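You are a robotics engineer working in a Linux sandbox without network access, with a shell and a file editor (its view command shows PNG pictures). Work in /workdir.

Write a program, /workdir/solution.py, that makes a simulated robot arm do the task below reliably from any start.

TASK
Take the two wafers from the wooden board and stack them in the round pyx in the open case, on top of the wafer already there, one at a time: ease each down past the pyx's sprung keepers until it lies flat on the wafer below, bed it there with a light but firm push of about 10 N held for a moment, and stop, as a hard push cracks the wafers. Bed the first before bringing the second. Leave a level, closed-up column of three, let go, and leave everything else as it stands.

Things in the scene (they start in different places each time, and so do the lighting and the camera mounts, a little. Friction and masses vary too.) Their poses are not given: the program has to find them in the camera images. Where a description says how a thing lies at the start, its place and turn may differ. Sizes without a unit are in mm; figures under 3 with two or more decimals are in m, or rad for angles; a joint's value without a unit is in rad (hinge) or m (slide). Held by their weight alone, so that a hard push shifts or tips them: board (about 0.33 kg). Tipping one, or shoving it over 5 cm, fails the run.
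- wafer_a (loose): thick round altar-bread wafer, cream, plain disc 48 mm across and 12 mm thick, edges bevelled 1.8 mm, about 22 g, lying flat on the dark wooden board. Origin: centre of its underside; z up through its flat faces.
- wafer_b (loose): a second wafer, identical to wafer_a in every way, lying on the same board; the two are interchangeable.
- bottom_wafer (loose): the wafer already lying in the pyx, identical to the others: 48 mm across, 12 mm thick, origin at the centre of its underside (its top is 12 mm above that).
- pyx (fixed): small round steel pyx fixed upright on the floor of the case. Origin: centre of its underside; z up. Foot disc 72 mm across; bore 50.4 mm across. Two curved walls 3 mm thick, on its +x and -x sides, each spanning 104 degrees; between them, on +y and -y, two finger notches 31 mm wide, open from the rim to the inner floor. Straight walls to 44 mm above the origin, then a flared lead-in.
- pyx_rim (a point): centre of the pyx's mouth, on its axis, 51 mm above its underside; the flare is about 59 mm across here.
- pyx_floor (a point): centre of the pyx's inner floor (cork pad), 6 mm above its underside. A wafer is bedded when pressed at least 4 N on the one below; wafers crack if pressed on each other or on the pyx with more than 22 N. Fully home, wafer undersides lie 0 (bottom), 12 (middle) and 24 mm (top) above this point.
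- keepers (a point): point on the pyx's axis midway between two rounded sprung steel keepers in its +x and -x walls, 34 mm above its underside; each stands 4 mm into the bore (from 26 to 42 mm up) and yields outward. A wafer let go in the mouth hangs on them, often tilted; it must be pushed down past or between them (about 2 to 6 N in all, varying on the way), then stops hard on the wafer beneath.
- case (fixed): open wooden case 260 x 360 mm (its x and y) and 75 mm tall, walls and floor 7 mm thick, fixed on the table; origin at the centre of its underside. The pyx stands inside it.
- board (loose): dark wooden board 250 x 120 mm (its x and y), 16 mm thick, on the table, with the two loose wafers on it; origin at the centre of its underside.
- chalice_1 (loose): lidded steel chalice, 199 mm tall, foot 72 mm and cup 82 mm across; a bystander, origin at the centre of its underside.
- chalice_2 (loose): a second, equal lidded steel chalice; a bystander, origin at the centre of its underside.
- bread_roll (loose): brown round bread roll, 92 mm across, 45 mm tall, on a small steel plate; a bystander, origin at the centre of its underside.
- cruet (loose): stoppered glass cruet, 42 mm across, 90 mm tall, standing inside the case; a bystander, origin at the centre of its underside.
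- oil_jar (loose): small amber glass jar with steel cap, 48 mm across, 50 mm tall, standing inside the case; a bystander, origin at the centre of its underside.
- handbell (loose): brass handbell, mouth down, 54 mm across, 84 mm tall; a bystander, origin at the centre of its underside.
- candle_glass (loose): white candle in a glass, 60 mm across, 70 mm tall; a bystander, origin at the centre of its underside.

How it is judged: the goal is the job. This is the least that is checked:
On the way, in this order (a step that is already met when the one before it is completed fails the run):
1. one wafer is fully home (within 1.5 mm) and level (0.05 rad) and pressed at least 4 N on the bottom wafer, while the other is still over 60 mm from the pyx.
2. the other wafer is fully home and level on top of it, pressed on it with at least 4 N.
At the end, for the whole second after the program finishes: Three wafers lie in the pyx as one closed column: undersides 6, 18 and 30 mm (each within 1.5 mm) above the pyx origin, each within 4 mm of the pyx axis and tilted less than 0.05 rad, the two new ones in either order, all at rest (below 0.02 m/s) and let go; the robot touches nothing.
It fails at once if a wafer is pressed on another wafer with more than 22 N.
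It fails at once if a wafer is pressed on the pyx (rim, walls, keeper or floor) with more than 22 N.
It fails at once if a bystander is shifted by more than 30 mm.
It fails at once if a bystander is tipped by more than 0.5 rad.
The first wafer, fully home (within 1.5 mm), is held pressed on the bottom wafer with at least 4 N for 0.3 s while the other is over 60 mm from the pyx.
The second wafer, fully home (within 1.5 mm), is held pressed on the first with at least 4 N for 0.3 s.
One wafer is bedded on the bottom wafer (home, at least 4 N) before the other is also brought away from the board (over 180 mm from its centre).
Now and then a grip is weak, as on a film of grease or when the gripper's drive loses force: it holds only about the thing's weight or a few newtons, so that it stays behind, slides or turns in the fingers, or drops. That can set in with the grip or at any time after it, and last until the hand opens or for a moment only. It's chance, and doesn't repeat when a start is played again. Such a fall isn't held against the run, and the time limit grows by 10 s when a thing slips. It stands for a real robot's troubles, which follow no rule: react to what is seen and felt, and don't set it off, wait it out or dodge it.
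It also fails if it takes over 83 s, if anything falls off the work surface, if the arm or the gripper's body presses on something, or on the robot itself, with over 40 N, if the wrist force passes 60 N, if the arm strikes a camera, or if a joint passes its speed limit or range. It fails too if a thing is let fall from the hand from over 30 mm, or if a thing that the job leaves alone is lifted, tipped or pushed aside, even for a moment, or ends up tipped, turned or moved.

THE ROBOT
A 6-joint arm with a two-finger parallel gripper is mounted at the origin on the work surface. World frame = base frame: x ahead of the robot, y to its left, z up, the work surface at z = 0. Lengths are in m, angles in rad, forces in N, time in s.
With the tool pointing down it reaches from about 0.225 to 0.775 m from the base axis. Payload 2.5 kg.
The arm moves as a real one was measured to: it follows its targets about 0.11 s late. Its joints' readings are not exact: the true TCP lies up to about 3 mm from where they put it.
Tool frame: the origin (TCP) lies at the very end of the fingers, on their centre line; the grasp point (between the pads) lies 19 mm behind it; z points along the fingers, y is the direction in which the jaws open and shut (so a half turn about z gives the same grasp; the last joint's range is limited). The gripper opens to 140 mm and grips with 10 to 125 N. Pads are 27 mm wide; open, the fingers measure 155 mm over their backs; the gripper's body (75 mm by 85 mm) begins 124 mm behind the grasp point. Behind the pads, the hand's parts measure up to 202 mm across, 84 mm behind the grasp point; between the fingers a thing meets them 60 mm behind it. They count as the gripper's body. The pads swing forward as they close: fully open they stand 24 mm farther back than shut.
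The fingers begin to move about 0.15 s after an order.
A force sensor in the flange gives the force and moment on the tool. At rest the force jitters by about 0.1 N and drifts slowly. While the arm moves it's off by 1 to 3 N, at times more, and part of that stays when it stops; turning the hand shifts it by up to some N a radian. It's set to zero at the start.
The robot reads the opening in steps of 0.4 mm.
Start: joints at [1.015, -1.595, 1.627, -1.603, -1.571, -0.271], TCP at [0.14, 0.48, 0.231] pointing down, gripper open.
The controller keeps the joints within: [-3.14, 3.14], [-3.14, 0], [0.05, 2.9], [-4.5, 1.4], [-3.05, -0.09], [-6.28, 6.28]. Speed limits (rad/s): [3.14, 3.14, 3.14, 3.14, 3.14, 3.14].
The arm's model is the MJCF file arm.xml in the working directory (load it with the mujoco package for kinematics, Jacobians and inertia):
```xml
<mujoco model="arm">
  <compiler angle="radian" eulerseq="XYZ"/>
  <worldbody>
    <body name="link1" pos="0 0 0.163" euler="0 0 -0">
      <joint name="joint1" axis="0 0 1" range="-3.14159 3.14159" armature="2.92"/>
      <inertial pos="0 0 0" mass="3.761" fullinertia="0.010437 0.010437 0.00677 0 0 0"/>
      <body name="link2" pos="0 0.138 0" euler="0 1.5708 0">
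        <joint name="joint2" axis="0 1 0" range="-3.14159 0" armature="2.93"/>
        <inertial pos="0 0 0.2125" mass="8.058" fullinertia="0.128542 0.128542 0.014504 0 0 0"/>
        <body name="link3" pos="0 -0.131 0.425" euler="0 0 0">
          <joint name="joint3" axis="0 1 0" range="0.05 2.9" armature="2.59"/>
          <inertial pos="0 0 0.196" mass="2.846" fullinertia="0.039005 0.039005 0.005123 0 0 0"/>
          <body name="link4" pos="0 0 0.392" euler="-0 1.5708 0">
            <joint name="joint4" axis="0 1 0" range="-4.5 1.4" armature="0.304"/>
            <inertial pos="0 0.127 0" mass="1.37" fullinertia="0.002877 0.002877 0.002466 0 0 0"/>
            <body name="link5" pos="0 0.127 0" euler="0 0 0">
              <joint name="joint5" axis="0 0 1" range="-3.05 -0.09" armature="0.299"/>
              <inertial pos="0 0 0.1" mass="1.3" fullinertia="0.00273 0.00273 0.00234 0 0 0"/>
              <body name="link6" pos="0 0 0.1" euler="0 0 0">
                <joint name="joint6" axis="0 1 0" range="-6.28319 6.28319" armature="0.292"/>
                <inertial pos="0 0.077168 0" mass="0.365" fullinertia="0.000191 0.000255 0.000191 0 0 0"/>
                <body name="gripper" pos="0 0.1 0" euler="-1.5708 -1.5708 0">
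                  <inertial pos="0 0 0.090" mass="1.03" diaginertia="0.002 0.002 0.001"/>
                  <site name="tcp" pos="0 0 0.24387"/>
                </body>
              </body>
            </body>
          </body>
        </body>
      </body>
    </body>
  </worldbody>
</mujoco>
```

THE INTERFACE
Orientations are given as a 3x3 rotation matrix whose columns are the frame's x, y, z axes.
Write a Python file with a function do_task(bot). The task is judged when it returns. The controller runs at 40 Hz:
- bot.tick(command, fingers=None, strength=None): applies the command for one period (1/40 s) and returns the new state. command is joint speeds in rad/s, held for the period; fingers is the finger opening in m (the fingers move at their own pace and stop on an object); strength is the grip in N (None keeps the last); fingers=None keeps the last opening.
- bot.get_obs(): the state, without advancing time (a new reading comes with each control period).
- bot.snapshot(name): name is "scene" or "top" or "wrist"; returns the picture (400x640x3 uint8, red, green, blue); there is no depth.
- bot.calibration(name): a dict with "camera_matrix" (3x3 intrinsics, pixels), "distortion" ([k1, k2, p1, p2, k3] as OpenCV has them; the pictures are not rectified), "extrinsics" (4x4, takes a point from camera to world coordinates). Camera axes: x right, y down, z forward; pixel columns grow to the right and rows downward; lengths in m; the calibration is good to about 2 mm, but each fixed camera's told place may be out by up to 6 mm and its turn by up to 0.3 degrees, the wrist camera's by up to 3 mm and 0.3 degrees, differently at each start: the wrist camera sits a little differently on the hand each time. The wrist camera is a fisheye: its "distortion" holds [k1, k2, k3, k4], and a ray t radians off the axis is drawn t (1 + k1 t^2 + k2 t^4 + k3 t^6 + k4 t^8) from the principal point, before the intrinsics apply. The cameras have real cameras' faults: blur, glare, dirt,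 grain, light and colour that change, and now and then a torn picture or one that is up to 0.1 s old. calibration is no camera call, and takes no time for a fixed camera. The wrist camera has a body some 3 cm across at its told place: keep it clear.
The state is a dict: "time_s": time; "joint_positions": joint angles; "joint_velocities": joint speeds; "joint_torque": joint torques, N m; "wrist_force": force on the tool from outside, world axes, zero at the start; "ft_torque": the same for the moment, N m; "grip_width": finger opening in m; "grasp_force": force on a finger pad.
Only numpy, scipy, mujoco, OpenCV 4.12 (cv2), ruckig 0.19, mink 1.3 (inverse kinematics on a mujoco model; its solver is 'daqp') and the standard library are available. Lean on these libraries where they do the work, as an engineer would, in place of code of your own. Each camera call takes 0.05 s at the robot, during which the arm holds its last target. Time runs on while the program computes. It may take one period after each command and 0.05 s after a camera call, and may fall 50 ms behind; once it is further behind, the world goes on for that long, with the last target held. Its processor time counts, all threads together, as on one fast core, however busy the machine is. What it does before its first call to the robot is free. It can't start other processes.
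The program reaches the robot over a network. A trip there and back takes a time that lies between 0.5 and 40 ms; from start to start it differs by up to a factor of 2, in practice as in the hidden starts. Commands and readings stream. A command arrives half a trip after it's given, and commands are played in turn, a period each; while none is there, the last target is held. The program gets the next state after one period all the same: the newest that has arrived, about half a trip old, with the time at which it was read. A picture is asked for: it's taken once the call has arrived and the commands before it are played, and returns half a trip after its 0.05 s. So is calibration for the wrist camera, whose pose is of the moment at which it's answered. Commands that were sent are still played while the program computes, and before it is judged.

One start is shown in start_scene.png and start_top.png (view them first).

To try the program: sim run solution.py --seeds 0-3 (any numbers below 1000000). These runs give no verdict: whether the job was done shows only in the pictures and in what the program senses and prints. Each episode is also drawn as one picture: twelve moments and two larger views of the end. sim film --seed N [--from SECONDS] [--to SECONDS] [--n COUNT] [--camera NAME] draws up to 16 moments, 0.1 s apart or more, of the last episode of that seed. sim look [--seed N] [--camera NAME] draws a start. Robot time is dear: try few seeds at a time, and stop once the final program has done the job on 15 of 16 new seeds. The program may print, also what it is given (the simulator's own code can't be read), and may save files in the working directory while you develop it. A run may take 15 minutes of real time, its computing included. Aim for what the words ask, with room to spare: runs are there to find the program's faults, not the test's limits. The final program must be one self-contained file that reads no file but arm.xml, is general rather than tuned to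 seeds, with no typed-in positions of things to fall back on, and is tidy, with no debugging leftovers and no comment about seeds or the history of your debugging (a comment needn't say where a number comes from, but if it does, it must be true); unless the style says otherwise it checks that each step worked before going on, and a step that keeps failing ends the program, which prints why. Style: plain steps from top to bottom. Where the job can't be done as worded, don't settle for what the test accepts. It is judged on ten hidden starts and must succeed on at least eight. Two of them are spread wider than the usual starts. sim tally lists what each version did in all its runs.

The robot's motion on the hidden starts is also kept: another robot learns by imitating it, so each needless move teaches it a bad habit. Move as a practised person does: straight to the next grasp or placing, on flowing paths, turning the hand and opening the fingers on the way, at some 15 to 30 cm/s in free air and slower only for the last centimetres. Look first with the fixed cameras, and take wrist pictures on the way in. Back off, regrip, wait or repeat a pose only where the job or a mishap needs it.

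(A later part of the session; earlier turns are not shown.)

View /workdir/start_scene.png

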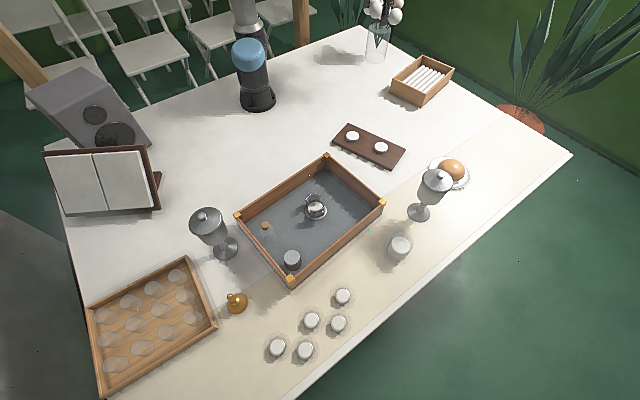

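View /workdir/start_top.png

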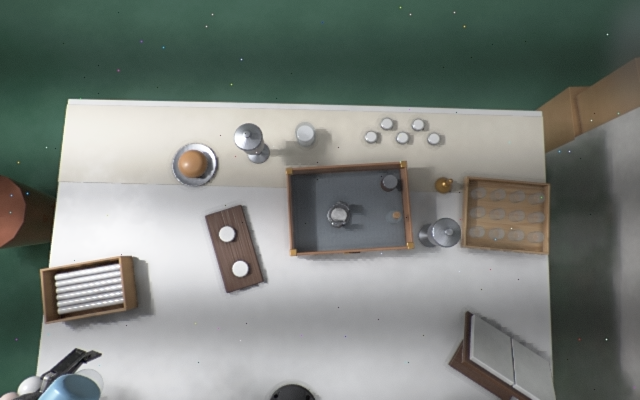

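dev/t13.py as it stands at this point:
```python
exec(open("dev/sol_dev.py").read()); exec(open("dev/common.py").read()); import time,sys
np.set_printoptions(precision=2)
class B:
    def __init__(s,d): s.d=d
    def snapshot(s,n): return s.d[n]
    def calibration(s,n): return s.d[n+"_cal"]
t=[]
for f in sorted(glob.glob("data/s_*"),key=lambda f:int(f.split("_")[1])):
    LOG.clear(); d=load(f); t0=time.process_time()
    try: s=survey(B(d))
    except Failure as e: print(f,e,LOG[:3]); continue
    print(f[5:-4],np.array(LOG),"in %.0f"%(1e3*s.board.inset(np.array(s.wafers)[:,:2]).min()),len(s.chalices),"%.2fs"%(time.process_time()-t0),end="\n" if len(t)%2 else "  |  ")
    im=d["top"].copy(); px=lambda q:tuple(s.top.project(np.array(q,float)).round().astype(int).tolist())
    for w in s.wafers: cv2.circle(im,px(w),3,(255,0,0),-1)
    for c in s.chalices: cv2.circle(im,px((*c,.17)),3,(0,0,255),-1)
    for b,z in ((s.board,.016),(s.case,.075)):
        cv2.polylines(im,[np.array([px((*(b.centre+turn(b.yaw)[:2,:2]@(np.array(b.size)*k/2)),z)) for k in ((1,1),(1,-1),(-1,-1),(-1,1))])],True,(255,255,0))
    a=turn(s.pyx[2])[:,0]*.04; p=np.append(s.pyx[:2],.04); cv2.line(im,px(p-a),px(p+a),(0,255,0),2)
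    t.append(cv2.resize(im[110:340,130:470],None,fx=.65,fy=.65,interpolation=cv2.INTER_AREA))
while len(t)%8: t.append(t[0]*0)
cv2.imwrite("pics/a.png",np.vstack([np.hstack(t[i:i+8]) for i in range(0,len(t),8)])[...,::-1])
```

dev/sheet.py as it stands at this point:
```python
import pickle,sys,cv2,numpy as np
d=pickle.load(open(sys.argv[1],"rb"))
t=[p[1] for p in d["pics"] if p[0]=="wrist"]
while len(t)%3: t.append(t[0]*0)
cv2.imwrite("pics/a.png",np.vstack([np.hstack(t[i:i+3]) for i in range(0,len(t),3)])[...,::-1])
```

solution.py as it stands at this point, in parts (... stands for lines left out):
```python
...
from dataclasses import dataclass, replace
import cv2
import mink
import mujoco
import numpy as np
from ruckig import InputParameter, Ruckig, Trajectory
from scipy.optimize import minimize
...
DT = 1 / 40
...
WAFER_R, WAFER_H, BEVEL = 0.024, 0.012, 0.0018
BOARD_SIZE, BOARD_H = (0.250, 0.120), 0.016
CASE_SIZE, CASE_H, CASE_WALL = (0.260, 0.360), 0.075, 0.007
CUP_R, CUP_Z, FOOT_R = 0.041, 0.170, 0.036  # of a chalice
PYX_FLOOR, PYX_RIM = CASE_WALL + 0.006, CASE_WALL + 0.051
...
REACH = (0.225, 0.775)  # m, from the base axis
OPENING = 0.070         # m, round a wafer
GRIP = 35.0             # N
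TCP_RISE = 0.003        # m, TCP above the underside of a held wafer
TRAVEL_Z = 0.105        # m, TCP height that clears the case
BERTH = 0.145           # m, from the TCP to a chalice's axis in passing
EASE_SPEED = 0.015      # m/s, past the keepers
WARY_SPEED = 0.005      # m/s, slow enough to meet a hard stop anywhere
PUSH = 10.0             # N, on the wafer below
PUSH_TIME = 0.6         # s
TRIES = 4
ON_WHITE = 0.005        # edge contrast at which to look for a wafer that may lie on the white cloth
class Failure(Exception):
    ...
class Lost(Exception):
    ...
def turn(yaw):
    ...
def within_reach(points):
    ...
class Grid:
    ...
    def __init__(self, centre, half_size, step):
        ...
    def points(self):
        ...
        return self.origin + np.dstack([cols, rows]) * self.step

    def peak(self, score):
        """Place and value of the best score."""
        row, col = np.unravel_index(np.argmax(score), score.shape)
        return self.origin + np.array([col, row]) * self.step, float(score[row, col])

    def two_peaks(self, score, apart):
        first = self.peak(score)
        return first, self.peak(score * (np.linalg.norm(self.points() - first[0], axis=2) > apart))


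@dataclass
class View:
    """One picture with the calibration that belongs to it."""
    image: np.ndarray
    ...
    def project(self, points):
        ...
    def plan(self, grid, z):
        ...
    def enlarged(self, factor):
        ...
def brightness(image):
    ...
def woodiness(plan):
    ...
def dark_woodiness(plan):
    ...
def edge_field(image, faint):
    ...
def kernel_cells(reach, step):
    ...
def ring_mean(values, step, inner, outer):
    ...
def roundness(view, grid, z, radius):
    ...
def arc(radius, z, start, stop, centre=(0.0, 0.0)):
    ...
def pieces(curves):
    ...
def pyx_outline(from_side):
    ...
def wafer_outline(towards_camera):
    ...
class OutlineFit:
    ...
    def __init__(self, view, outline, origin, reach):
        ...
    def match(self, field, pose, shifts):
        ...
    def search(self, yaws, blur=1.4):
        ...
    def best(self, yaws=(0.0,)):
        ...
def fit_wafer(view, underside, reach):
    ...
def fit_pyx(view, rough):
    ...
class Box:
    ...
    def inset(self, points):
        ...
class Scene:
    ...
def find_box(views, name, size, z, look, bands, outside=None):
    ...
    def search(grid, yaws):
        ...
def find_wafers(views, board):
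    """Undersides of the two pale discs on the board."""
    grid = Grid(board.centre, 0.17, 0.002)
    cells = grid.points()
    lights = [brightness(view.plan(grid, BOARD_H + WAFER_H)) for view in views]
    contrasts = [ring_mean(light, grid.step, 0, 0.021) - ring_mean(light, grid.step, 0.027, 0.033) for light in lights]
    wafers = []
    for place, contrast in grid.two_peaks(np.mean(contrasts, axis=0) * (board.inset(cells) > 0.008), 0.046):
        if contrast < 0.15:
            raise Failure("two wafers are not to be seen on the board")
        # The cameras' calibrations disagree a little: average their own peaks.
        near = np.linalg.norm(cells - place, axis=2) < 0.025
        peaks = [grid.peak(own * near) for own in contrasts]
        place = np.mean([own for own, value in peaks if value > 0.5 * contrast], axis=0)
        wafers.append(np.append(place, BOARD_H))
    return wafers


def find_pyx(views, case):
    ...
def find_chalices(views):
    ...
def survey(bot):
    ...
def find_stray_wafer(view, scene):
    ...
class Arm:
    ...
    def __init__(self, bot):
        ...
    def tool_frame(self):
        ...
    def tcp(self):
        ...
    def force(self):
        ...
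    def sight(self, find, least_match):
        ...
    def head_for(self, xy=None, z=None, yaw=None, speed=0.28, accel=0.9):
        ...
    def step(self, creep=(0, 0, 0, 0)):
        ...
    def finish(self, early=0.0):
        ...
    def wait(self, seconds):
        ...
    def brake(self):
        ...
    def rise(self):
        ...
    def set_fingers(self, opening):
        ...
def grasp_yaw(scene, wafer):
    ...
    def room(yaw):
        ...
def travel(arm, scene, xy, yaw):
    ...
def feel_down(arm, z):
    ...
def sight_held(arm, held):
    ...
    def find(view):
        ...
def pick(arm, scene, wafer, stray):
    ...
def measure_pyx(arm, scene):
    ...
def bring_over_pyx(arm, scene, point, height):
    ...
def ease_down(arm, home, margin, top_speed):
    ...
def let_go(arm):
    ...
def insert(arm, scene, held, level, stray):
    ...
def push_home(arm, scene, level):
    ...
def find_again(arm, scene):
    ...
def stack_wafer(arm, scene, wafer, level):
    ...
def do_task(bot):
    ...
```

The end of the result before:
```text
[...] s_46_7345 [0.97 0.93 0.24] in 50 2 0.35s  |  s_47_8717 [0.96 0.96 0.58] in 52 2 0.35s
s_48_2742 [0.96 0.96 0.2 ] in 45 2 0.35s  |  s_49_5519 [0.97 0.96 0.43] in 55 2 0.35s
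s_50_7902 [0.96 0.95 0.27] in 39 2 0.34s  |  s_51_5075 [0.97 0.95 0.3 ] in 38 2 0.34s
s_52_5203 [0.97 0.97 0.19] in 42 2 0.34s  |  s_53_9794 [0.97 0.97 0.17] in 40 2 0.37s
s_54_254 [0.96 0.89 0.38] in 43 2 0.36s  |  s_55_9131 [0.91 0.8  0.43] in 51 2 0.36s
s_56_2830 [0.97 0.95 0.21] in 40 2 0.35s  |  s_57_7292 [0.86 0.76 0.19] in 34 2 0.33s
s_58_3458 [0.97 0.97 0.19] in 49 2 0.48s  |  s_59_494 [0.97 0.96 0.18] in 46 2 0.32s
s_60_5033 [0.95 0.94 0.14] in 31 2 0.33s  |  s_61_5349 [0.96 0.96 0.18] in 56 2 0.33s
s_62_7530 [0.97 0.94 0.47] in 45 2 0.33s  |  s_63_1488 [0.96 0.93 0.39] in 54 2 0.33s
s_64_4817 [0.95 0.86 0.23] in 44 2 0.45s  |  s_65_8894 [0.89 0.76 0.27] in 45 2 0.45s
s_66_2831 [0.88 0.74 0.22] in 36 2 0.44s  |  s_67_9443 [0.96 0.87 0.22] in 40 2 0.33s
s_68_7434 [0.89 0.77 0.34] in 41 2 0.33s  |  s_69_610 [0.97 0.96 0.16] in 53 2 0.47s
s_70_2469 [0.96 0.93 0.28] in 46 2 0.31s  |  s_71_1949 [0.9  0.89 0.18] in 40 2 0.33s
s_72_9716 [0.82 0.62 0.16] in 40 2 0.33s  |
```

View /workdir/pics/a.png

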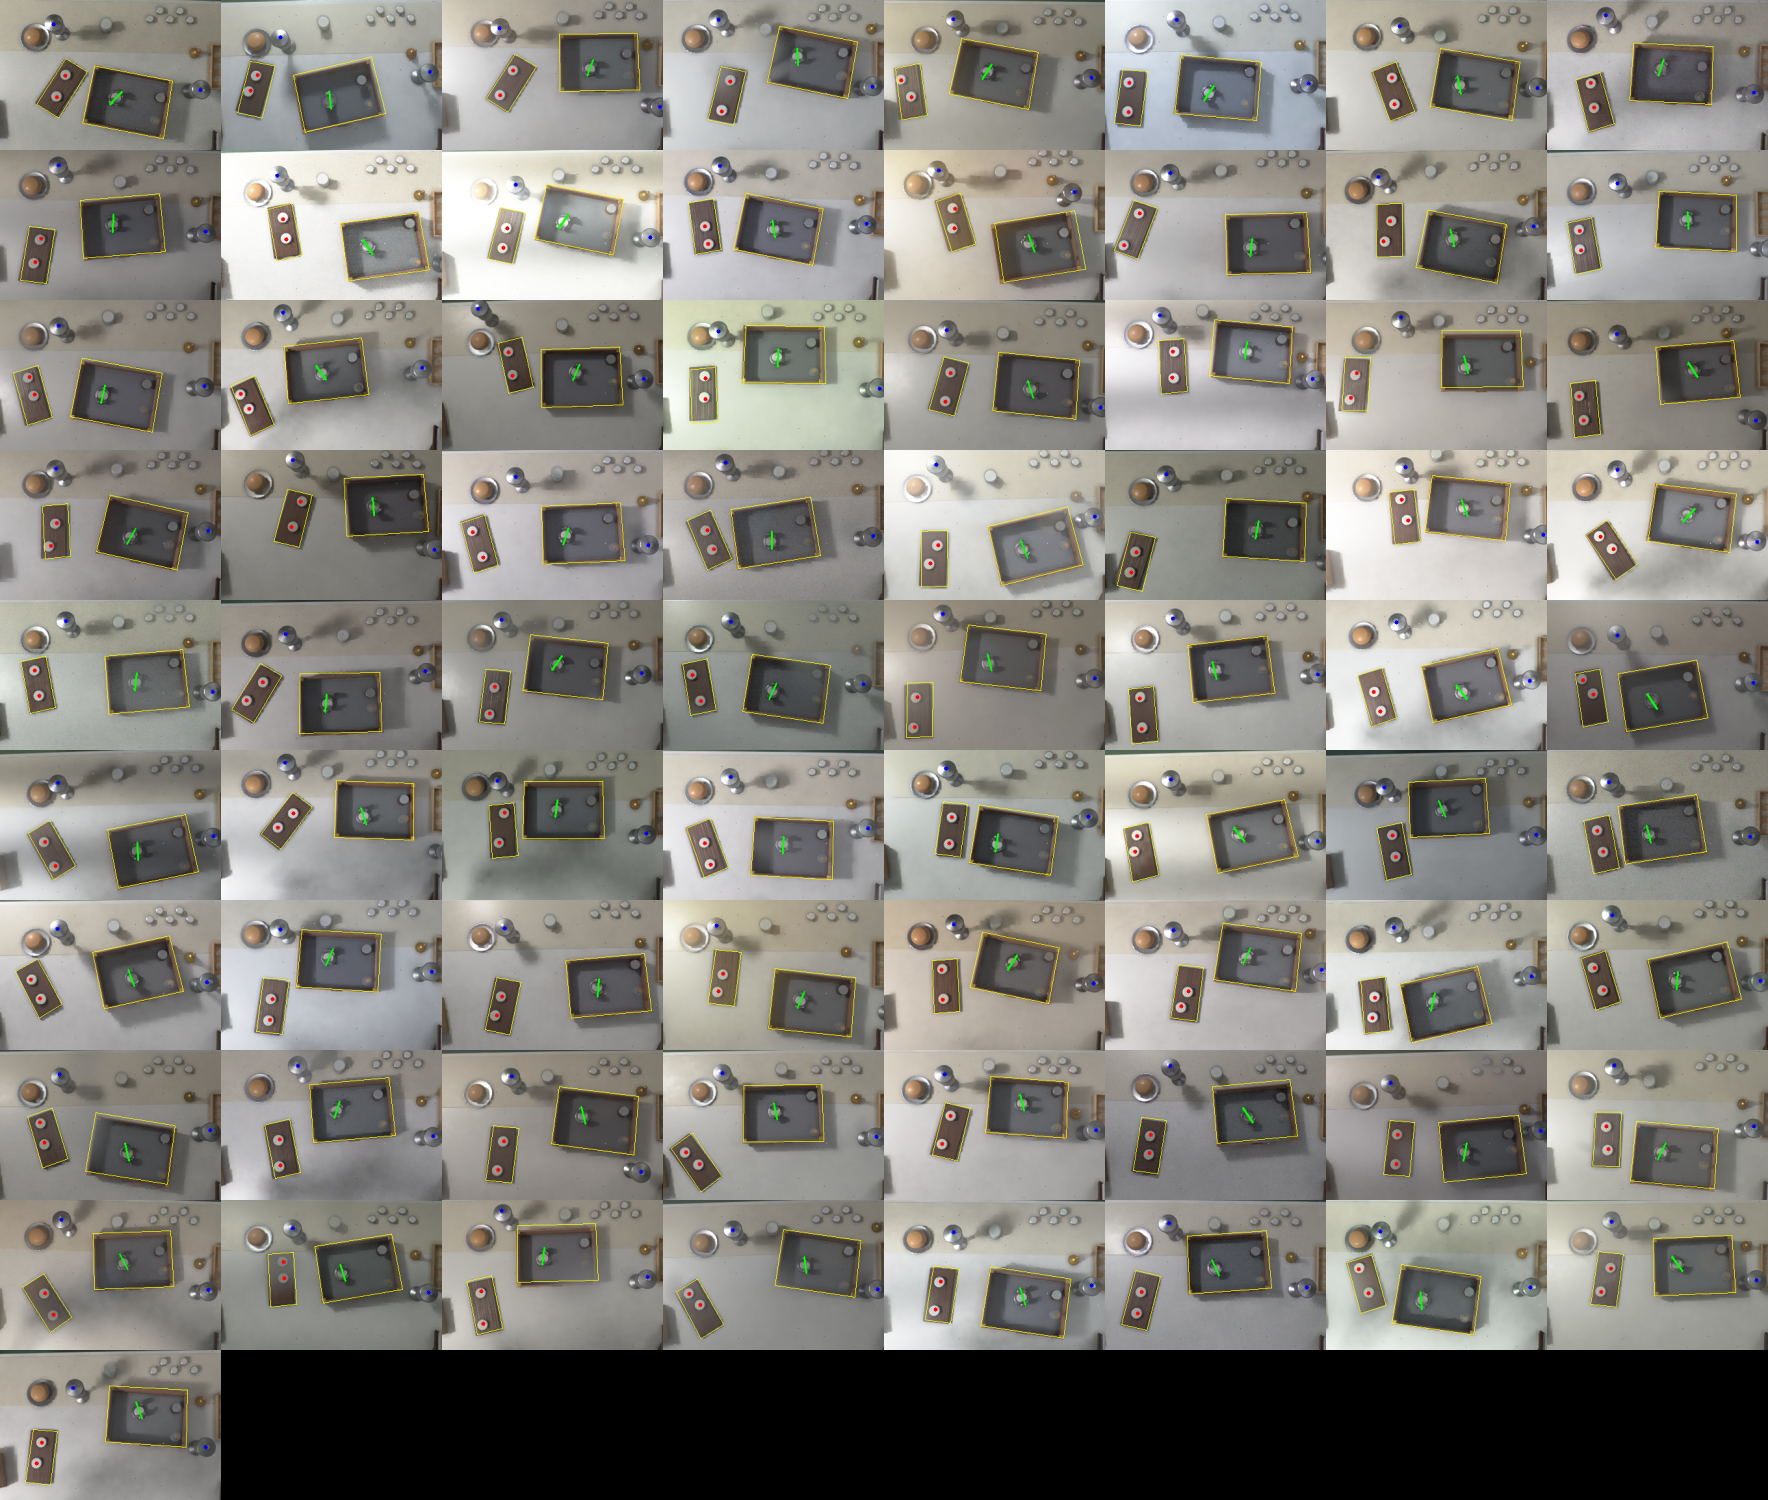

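```bash
cd /workdir; python - <<'E'
s=open("dev/sol_dev.py").read()
def rep(a,b,n=1):
    global s
    assert s.count(a)==n,(a,s.count(a))
    s=s.replace(a,b)
rep('''    def two_peaks(self, score, apart):
        first = self.peak(score)
        return first, self.peak(score * (np.linalg.norm(self.points() - first[0], axis=2) > apart))
''','''    def two_peaks(self, score, apart, within=np.inf):
        """The best peak, and the best at a distance from it between `apart` and `within`."""
        first = self.peak(score)
        distance = np.linalg.norm(self.points() - first[0], axis=2)
        return first, self.peak(score * ((distance > apart) & (distance < within)))
''')
rep('''    wafers = []
    for place, value in grid.two_peaks(both * (within_reach(cells) & (case.inset(cells) < 0)), 0.045):
''','''    both *= within_reach(cells) & (case.inset(cells) < 0)
    wafers = []
    for place, value in grid.two_peaks(both, 0.045, within=BOARD_SIZE[0]):
''')
rep("ALL_TURNS = np.radians(np.arange(-90, 90, 6))\n","")
rep("WORKSPACE = (0.48, 0.0), (0.42, 0.72)  # centre and half size of the part of the table that is searched\n","")
rep("\n# The relative change of brightness","\n# Searching the pictures.\nWORKSPACE = (0.48, 0.0), (0.42, 0.72)  # centre and half size of the searched part of the table\nALL_TURNS = np.radians(np.arange(-90, 90, 6))\n# The relative change of brightness")
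rep("return Scene(views[0], find_board(views, wafers), case, find_chalices(views), wafers, find_pyx(views, case))","board, pyx = find_board(views, wafers), find_pyx(views, case)\n            return Scene(views[0], board, case, find_chalices(views), wafers, pyx)")
open("dev/sol_dev.py","w").write(s)
open("solution.py","w").write("".join(l for l in s.splitlines(True) if "#DEV" not in l))
E
awk 'length>120' solution.py; grep -n "LOG\|_T\.\|DEV" solution.py; python dev/t13.py | tr '|' '\n' | grep -c " in "; sim run solution.py --seeds 3000-3015 | grep -v drawn
```

```text
73
seed 3000: ran (24.27 s, 0.49 s of it while the program computed)
  peaks (forces smoothed over 0.04 s; joint_speed as a share of its limit): {'wrist_N': 11.18, 'joint_speed': 0.22}
  printed:
    Held a push of 9.4 N, -0.1 mm from the expected height.
    Wafer 1 is bedded.
    Held a push of 9.5 N, -0.1 mm from the expected height.
    Wafer 2 is bedded.
seed 3001: ran (24.55 s, 0.49 s of it while the program computed)
  peaks (forces smoothed over 0.04 s; joint_speed as a share of its limit): {'wrist_N': 11.41, 'joint_speed': 0.23}
  printed:
    Held a push of 9.5 N, -0.0 mm from the expected height.
    Wafer 1 is bedded.
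    Held a push of 9.4 N, -0.1 mm from the expected height.
    Wafer 2 is bedded.
seed 3002: ran (23.53 s, 0.47 s of it while the program computed)
  peaks (forces smoothed over 0.04 s; joint_speed as a share of its limit): {'wrist_N': 10.69, 'joint_speed': 0.21}
  printed:
    Held a push of 9.3 N, -0.1 mm from the expected height.
    Wafer 1 is bedded.
    Held a push of 9.4 N, -0.1 mm from the expected height.
    Wafer 2 is bedded.
seed 3003: ran (25.27 s, 0.48 s of it while the program computed)
  peaks (forces smoothed over 0.04 s; joint_speed as a share of its limit): {'wrist_N': 11.46, 'joint_speed': 0.22}
  printed:
    Held a push of 9.4 N, -0.1 mm from the expected height.
    Wafer 1 is bedded.
    Held a push of 9.1 N, -0.1 mm from the expected height.
    Wafer 2 is bedded.
seed 3004: ran (33.95 s, 0.72 s of it while the program computed)
  peaks (forces smoothed over 0.04 s; joint_speed as a share of its limit): {'wrist_N': 11.3, 'joint_speed': 0.19}
  printed:
    Wafer 1: the wafer slipped out of the fingers.
    Held a push of 9.4 N, -0.0 mm from the expected height.
    Wafer 1 is bedded.
    Held a push of 9.1 N, -0.1 mm from the expected height.
    Wafer 2 is bedded.
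seed 3005: ran (32.64 s, 0.71 s of it while the program computed)
  peaks (forces smoothed over 0.04 s; joint_speed as a share of its limit): {'wrist_N': 11.64, 'joint_speed': 0.18}
  printed:
    Held a push of 9.2 N, -0.1 mm from the expected height.
    Wafer 1 is bedded.
    Wafer 2: the wafer slipped out of the fingers.
    Held a push of 8.8 N, -0.1 mm from the expected height.
    Wafer 2 is bedded.
seed 3006: ran (23.55 s, 0.49 s of it while the program computed)
  peaks (forces smoothed over 0.04 s; joint_speed as a share of its limit): {'wrist_N': 12.1, 'joint_speed': 0.24}
  printed:
    Held a push of 9.4 N, +0.1 mm from the expected height.
    Wafer 1 is bedded.
    Held a push of 9.4 N, +0.0 mm from the expected height.
    Wafer 2 is bedded.
seed 3007: ran (23.09 s, 0.48 s of it while the program computed)
  peaks (forces smoothed over 0.04 s; joint_speed as a share of its limit): {'wrist_N': 11.88, 'joint_speed': 0.3}
  printed:
    Held a push of 9.5 N, -0.0 mm from the expected height.
    Wafer 1 is bedded.
    Held a push of 9.6 N, -0.0 mm from the expected height.
    Wafer 2 is bedded.
seed 3008: ran (23.98 s, 0.5 s of it while the program computed)
  peaks (forces smoothed over 0.04 s; joint_speed as a share of its limit): {'wrist_N': 10.89, 'joint_speed': 0.2}
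  printed:
    Held a push of 9.4 N, -0.1 mm from the expected height.
    Wafer 1 is bedded.
    Held a push of 9.5 N, -0.1 mm from the expected height.
    Wafer 2 is bedded.
seed 3009: ran (24.57 s, 0.51 s of it while the program computed)
  peaks (forces smoothed over 0.04 s; joint_speed as a share of its limit): {'wrist_N': 11.07, 'joint_speed': 0.26}
  printed:
    Held a push of 9.2 N, -0.1 mm from the expected height.
    Wafer 1 is bedded.
    Held a push of 9.5 N, -0.2 mm from the expected height.
    Wafer 2 is bedded.
seed 3010: ran (38.66 s, 0.94 s of it while the program computed)
  peaks (forces smoothed over 0.04 s; joint_speed as a share of its limit): {'wrist_N': 10.94, 'joint_speed': 0.2}
  printed:
    Wafer 1: the wafer slipped out of the fingers.
    Wafer 1: the wafer slipped out of the fingers.
    Held a push of 9.3 N, -0.1 mm from the expected height.
    Wafer 1 is bedded.
    Held a push of 9.3 N, -0.1 mm from the expected height.
    Wafer 2 is bedded.
seed 3011: ran (30.44 s, 0.48 s of it while the program computed)
  peaks (forces smoothed over 0.04 s; joint_speed as a share of its limit): {'wrist_N': 11.47, 'joint_speed': 0.19}
  printed:
    Held a push of 9.5 N, -0.0 mm from the expected height.
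    Wafer 1 is bedded.
    The wafer moved in the fingers; bedding it with the fingertips.
    Held a push of 9.2 N, +0.6 mm from the expected height.
    Wafer 2 is bedded.
seed 3012: ran (25.35 s, 0.49 s of it while the program computed)
  peaks (forces smoothed over 0.04 s; joint_speed as a share of its limit): {'wrist_N': 10.84, 'joint_speed': 0.26}
  printed:
    Held a push of 9.3 N, -0.1 mm from the expected height.
    Wafer 1 is bedded.
    Held a push of 9.4 N, -0.1 mm from the expected height.
    Wafer 2 is bedded.
seed 3013: ran (25.11 s, 0.47 s of it while the program computed)
  peaks (forces smoothed over 0.04 s; joint_speed as a share of its limit): {'wrist_N': 12.15, 'joint_speed': 0.29}
  printed:
    Held a push of 9.1 N, +0.0 mm from the expected height.
    Wafer 1 is bedded.
    Held a push of 9.3 N, -0.0 mm from the expected height.
    Wafer 2 is bedded.
seed 3014: ran (25.88 s, 0.47 s of it while the program computed)
  peaks (forces smoothed over 0.04 s; joint_speed as a share of its limit): {'wrist_N': 12.03, 'joint_speed': 0.23}
  printed:
    Held a push of 9.2 N, -0.0 mm from the expected height.
    Wafer 1 is bedded.
    Held a push of 9.6 N, -0.1 mm from the expected height.
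    Wafer 2 is bedded.
seed 3015: ran (24.72 s, 0.49 s of it while the program computed)
  peaks (forces smoothed over 0.04 s; joint_speed as a share of its limit): {'wrist_N': 10.65, 'joint_speed': 0.19}
  printed:
    Held a push of 9.2 N, -0.1 mm from the expected height.
    Wafer 1 is bedded.
    Held a push of 9.3 N, -0.1 mm from the expected height.
    Wafer 2 is bedded.
16 run
```

```bash
cd /workdir; python - <<'E'
import cv2,glob,numpy as np
t=[]
for s in range(3000,3016):
    im=cv2.imread(sorted(glob.glob(f"pics/film_*_{s}.png"))[-1]); a=im[675+150:675+330,200:400]; b=cv2.resize(im[675+110:675+350,700:1080],(285,180))
    x=np.hstack([a,b]); cv2.putText(x,str(s),(3,15),0,.5,(0,255,255)); t.append(x)
cv2.imwrite("pics/a.png",np.vstack([np.hstack(t[i:i+4]) for i in range(0,16,4)]))
E
sim film --seed 3010 --from 3 --to 14 --n 16 --camera wrist; sim tally | tail -15; ls pics/part*
```

View /workdir/pics/a.png

```text
picture: /workdir/pics/part_2_3010.png
version 1, dev/probe0.py: 73 runs, on seeds 0-11,100-159,2000; peak wrist force 0 N, highest fall 0 mm, largest shift of a thing to be left alone 0 mm
version 2, dev/probe1.py: 4 runs, on seeds 1-4; peak wrist force 7 N, highest fall 0 mm, largest shift of a thing to be left alone 0 mm
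version 3, dev/run_a.py: 3 runs, on seeds 1-3; peak wrist force 10 N, highest fall 0 mm, largest shift of a thing to be left alone 0 mm
version 4, dev/run_b.py: 6 runs, on seeds 4-9; peak wrist force 12 N, highest fall 0 mm, largest shift of a thing to be left alone 0 mm
version 5, dev/run_i.py: 6 runs, on seeds 1-6; peak wrist force 12 N, highest fall 70 mm, largest shift of a thing to be left alone 0 mm
version 6, dev/run_j.py: 6 runs, on seeds 0,7-11; peak wrist force 65 N, highest fall 61 mm, largest shift of a thing to be left alone 213 mm
version 7, dev/run_k.py: 2 runs, on seeds 0,8; peak wrist force 12 N, highest fall 30 mm, largest shift of a thing to be left alone 0 mm
version 8, dev/run_k.py: 1 runs, on seeds 0; peak wrist force 12 N, highest fall 50 mm, largest shift of a thing to be left alone 0 mm
version 9, solution.py: 8 runs, on seeds 2000-2007; peak wrist force 61 N, highest fall 0 mm, largest shift of a thing to be left alone 68 mm
version 10, solution.py as it stands: 16 runs, on seeds 3000-3015; peak wrist force 12 N, highest fall 44 mm, largest shift of a thing to be left alone 1 mm
pics/part_0_7.png
pics/part_1_8.png
pics/part_2_3010.png
```

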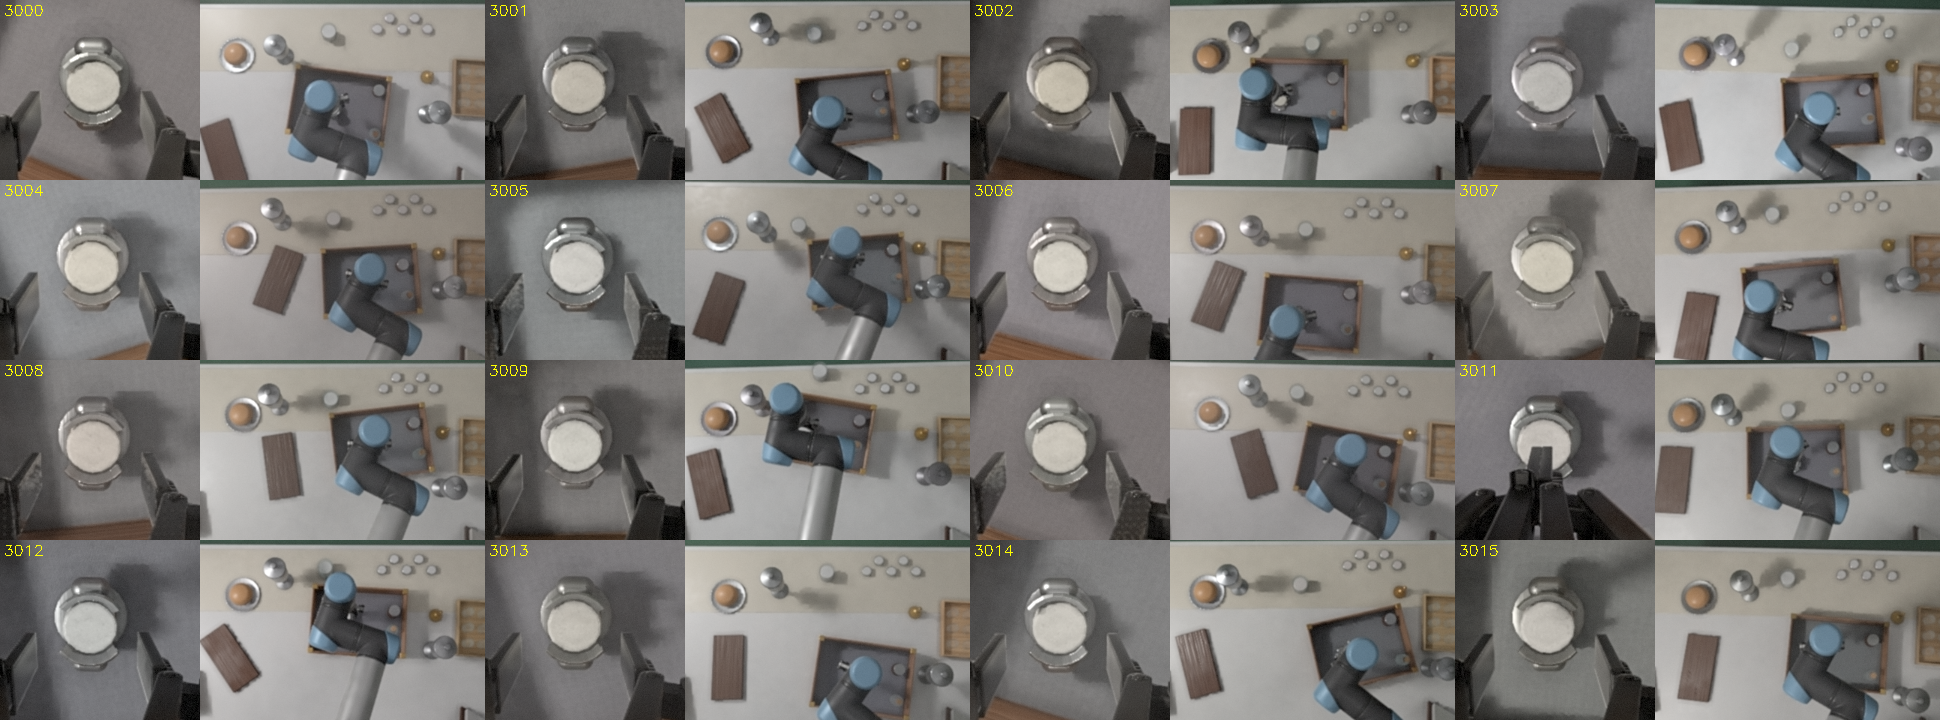

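View /workdir/pics/part_2_3010.png

```bash
cd /workdir; sim film --seed 3004 --from 3.6 --to 6.6 --n 12 --camera wrist; sim film --seed 3005 --from 15 --to 18.5 --n 12 --camera wrist; python - <<'E'
import cv2,glob,numpy as np
cv2.imwrite("pics/a.png",np.vstack([cv2.imread(glob.glob(f"pics/part_*_{s}.png")[0]) for s in (3004,3005)]))
E
grep -n "open(\|seed" solution.py; wc -l solution.py
```

View /workdir/pics/a.png

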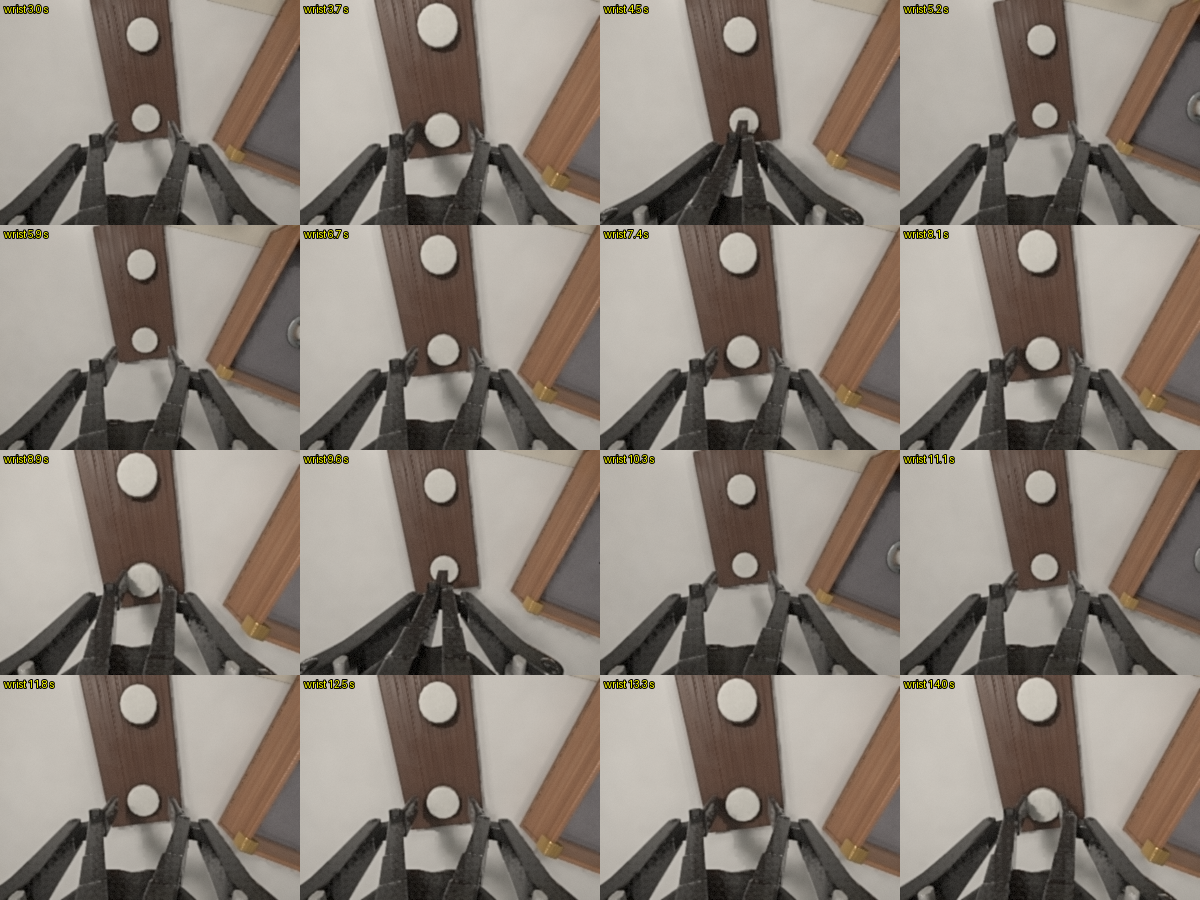

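```text
picture: /workdir/pics/part_3_3004.png
picture: /workdir/pics/part_4_3005.png
786 solution.py
```

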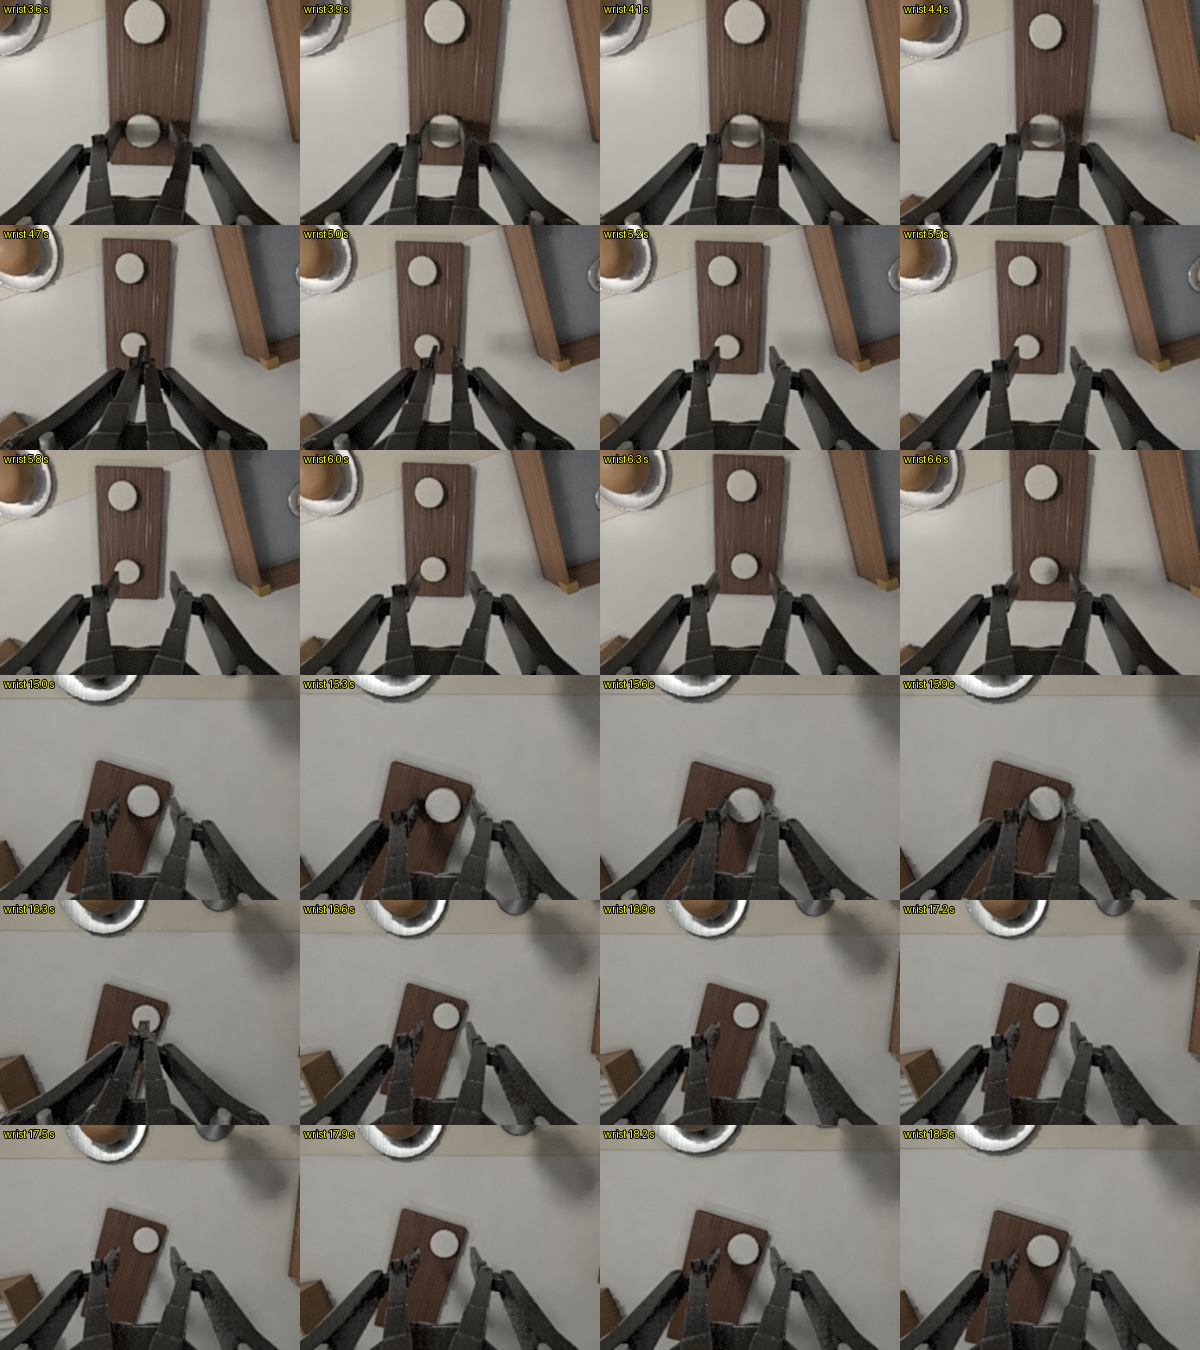

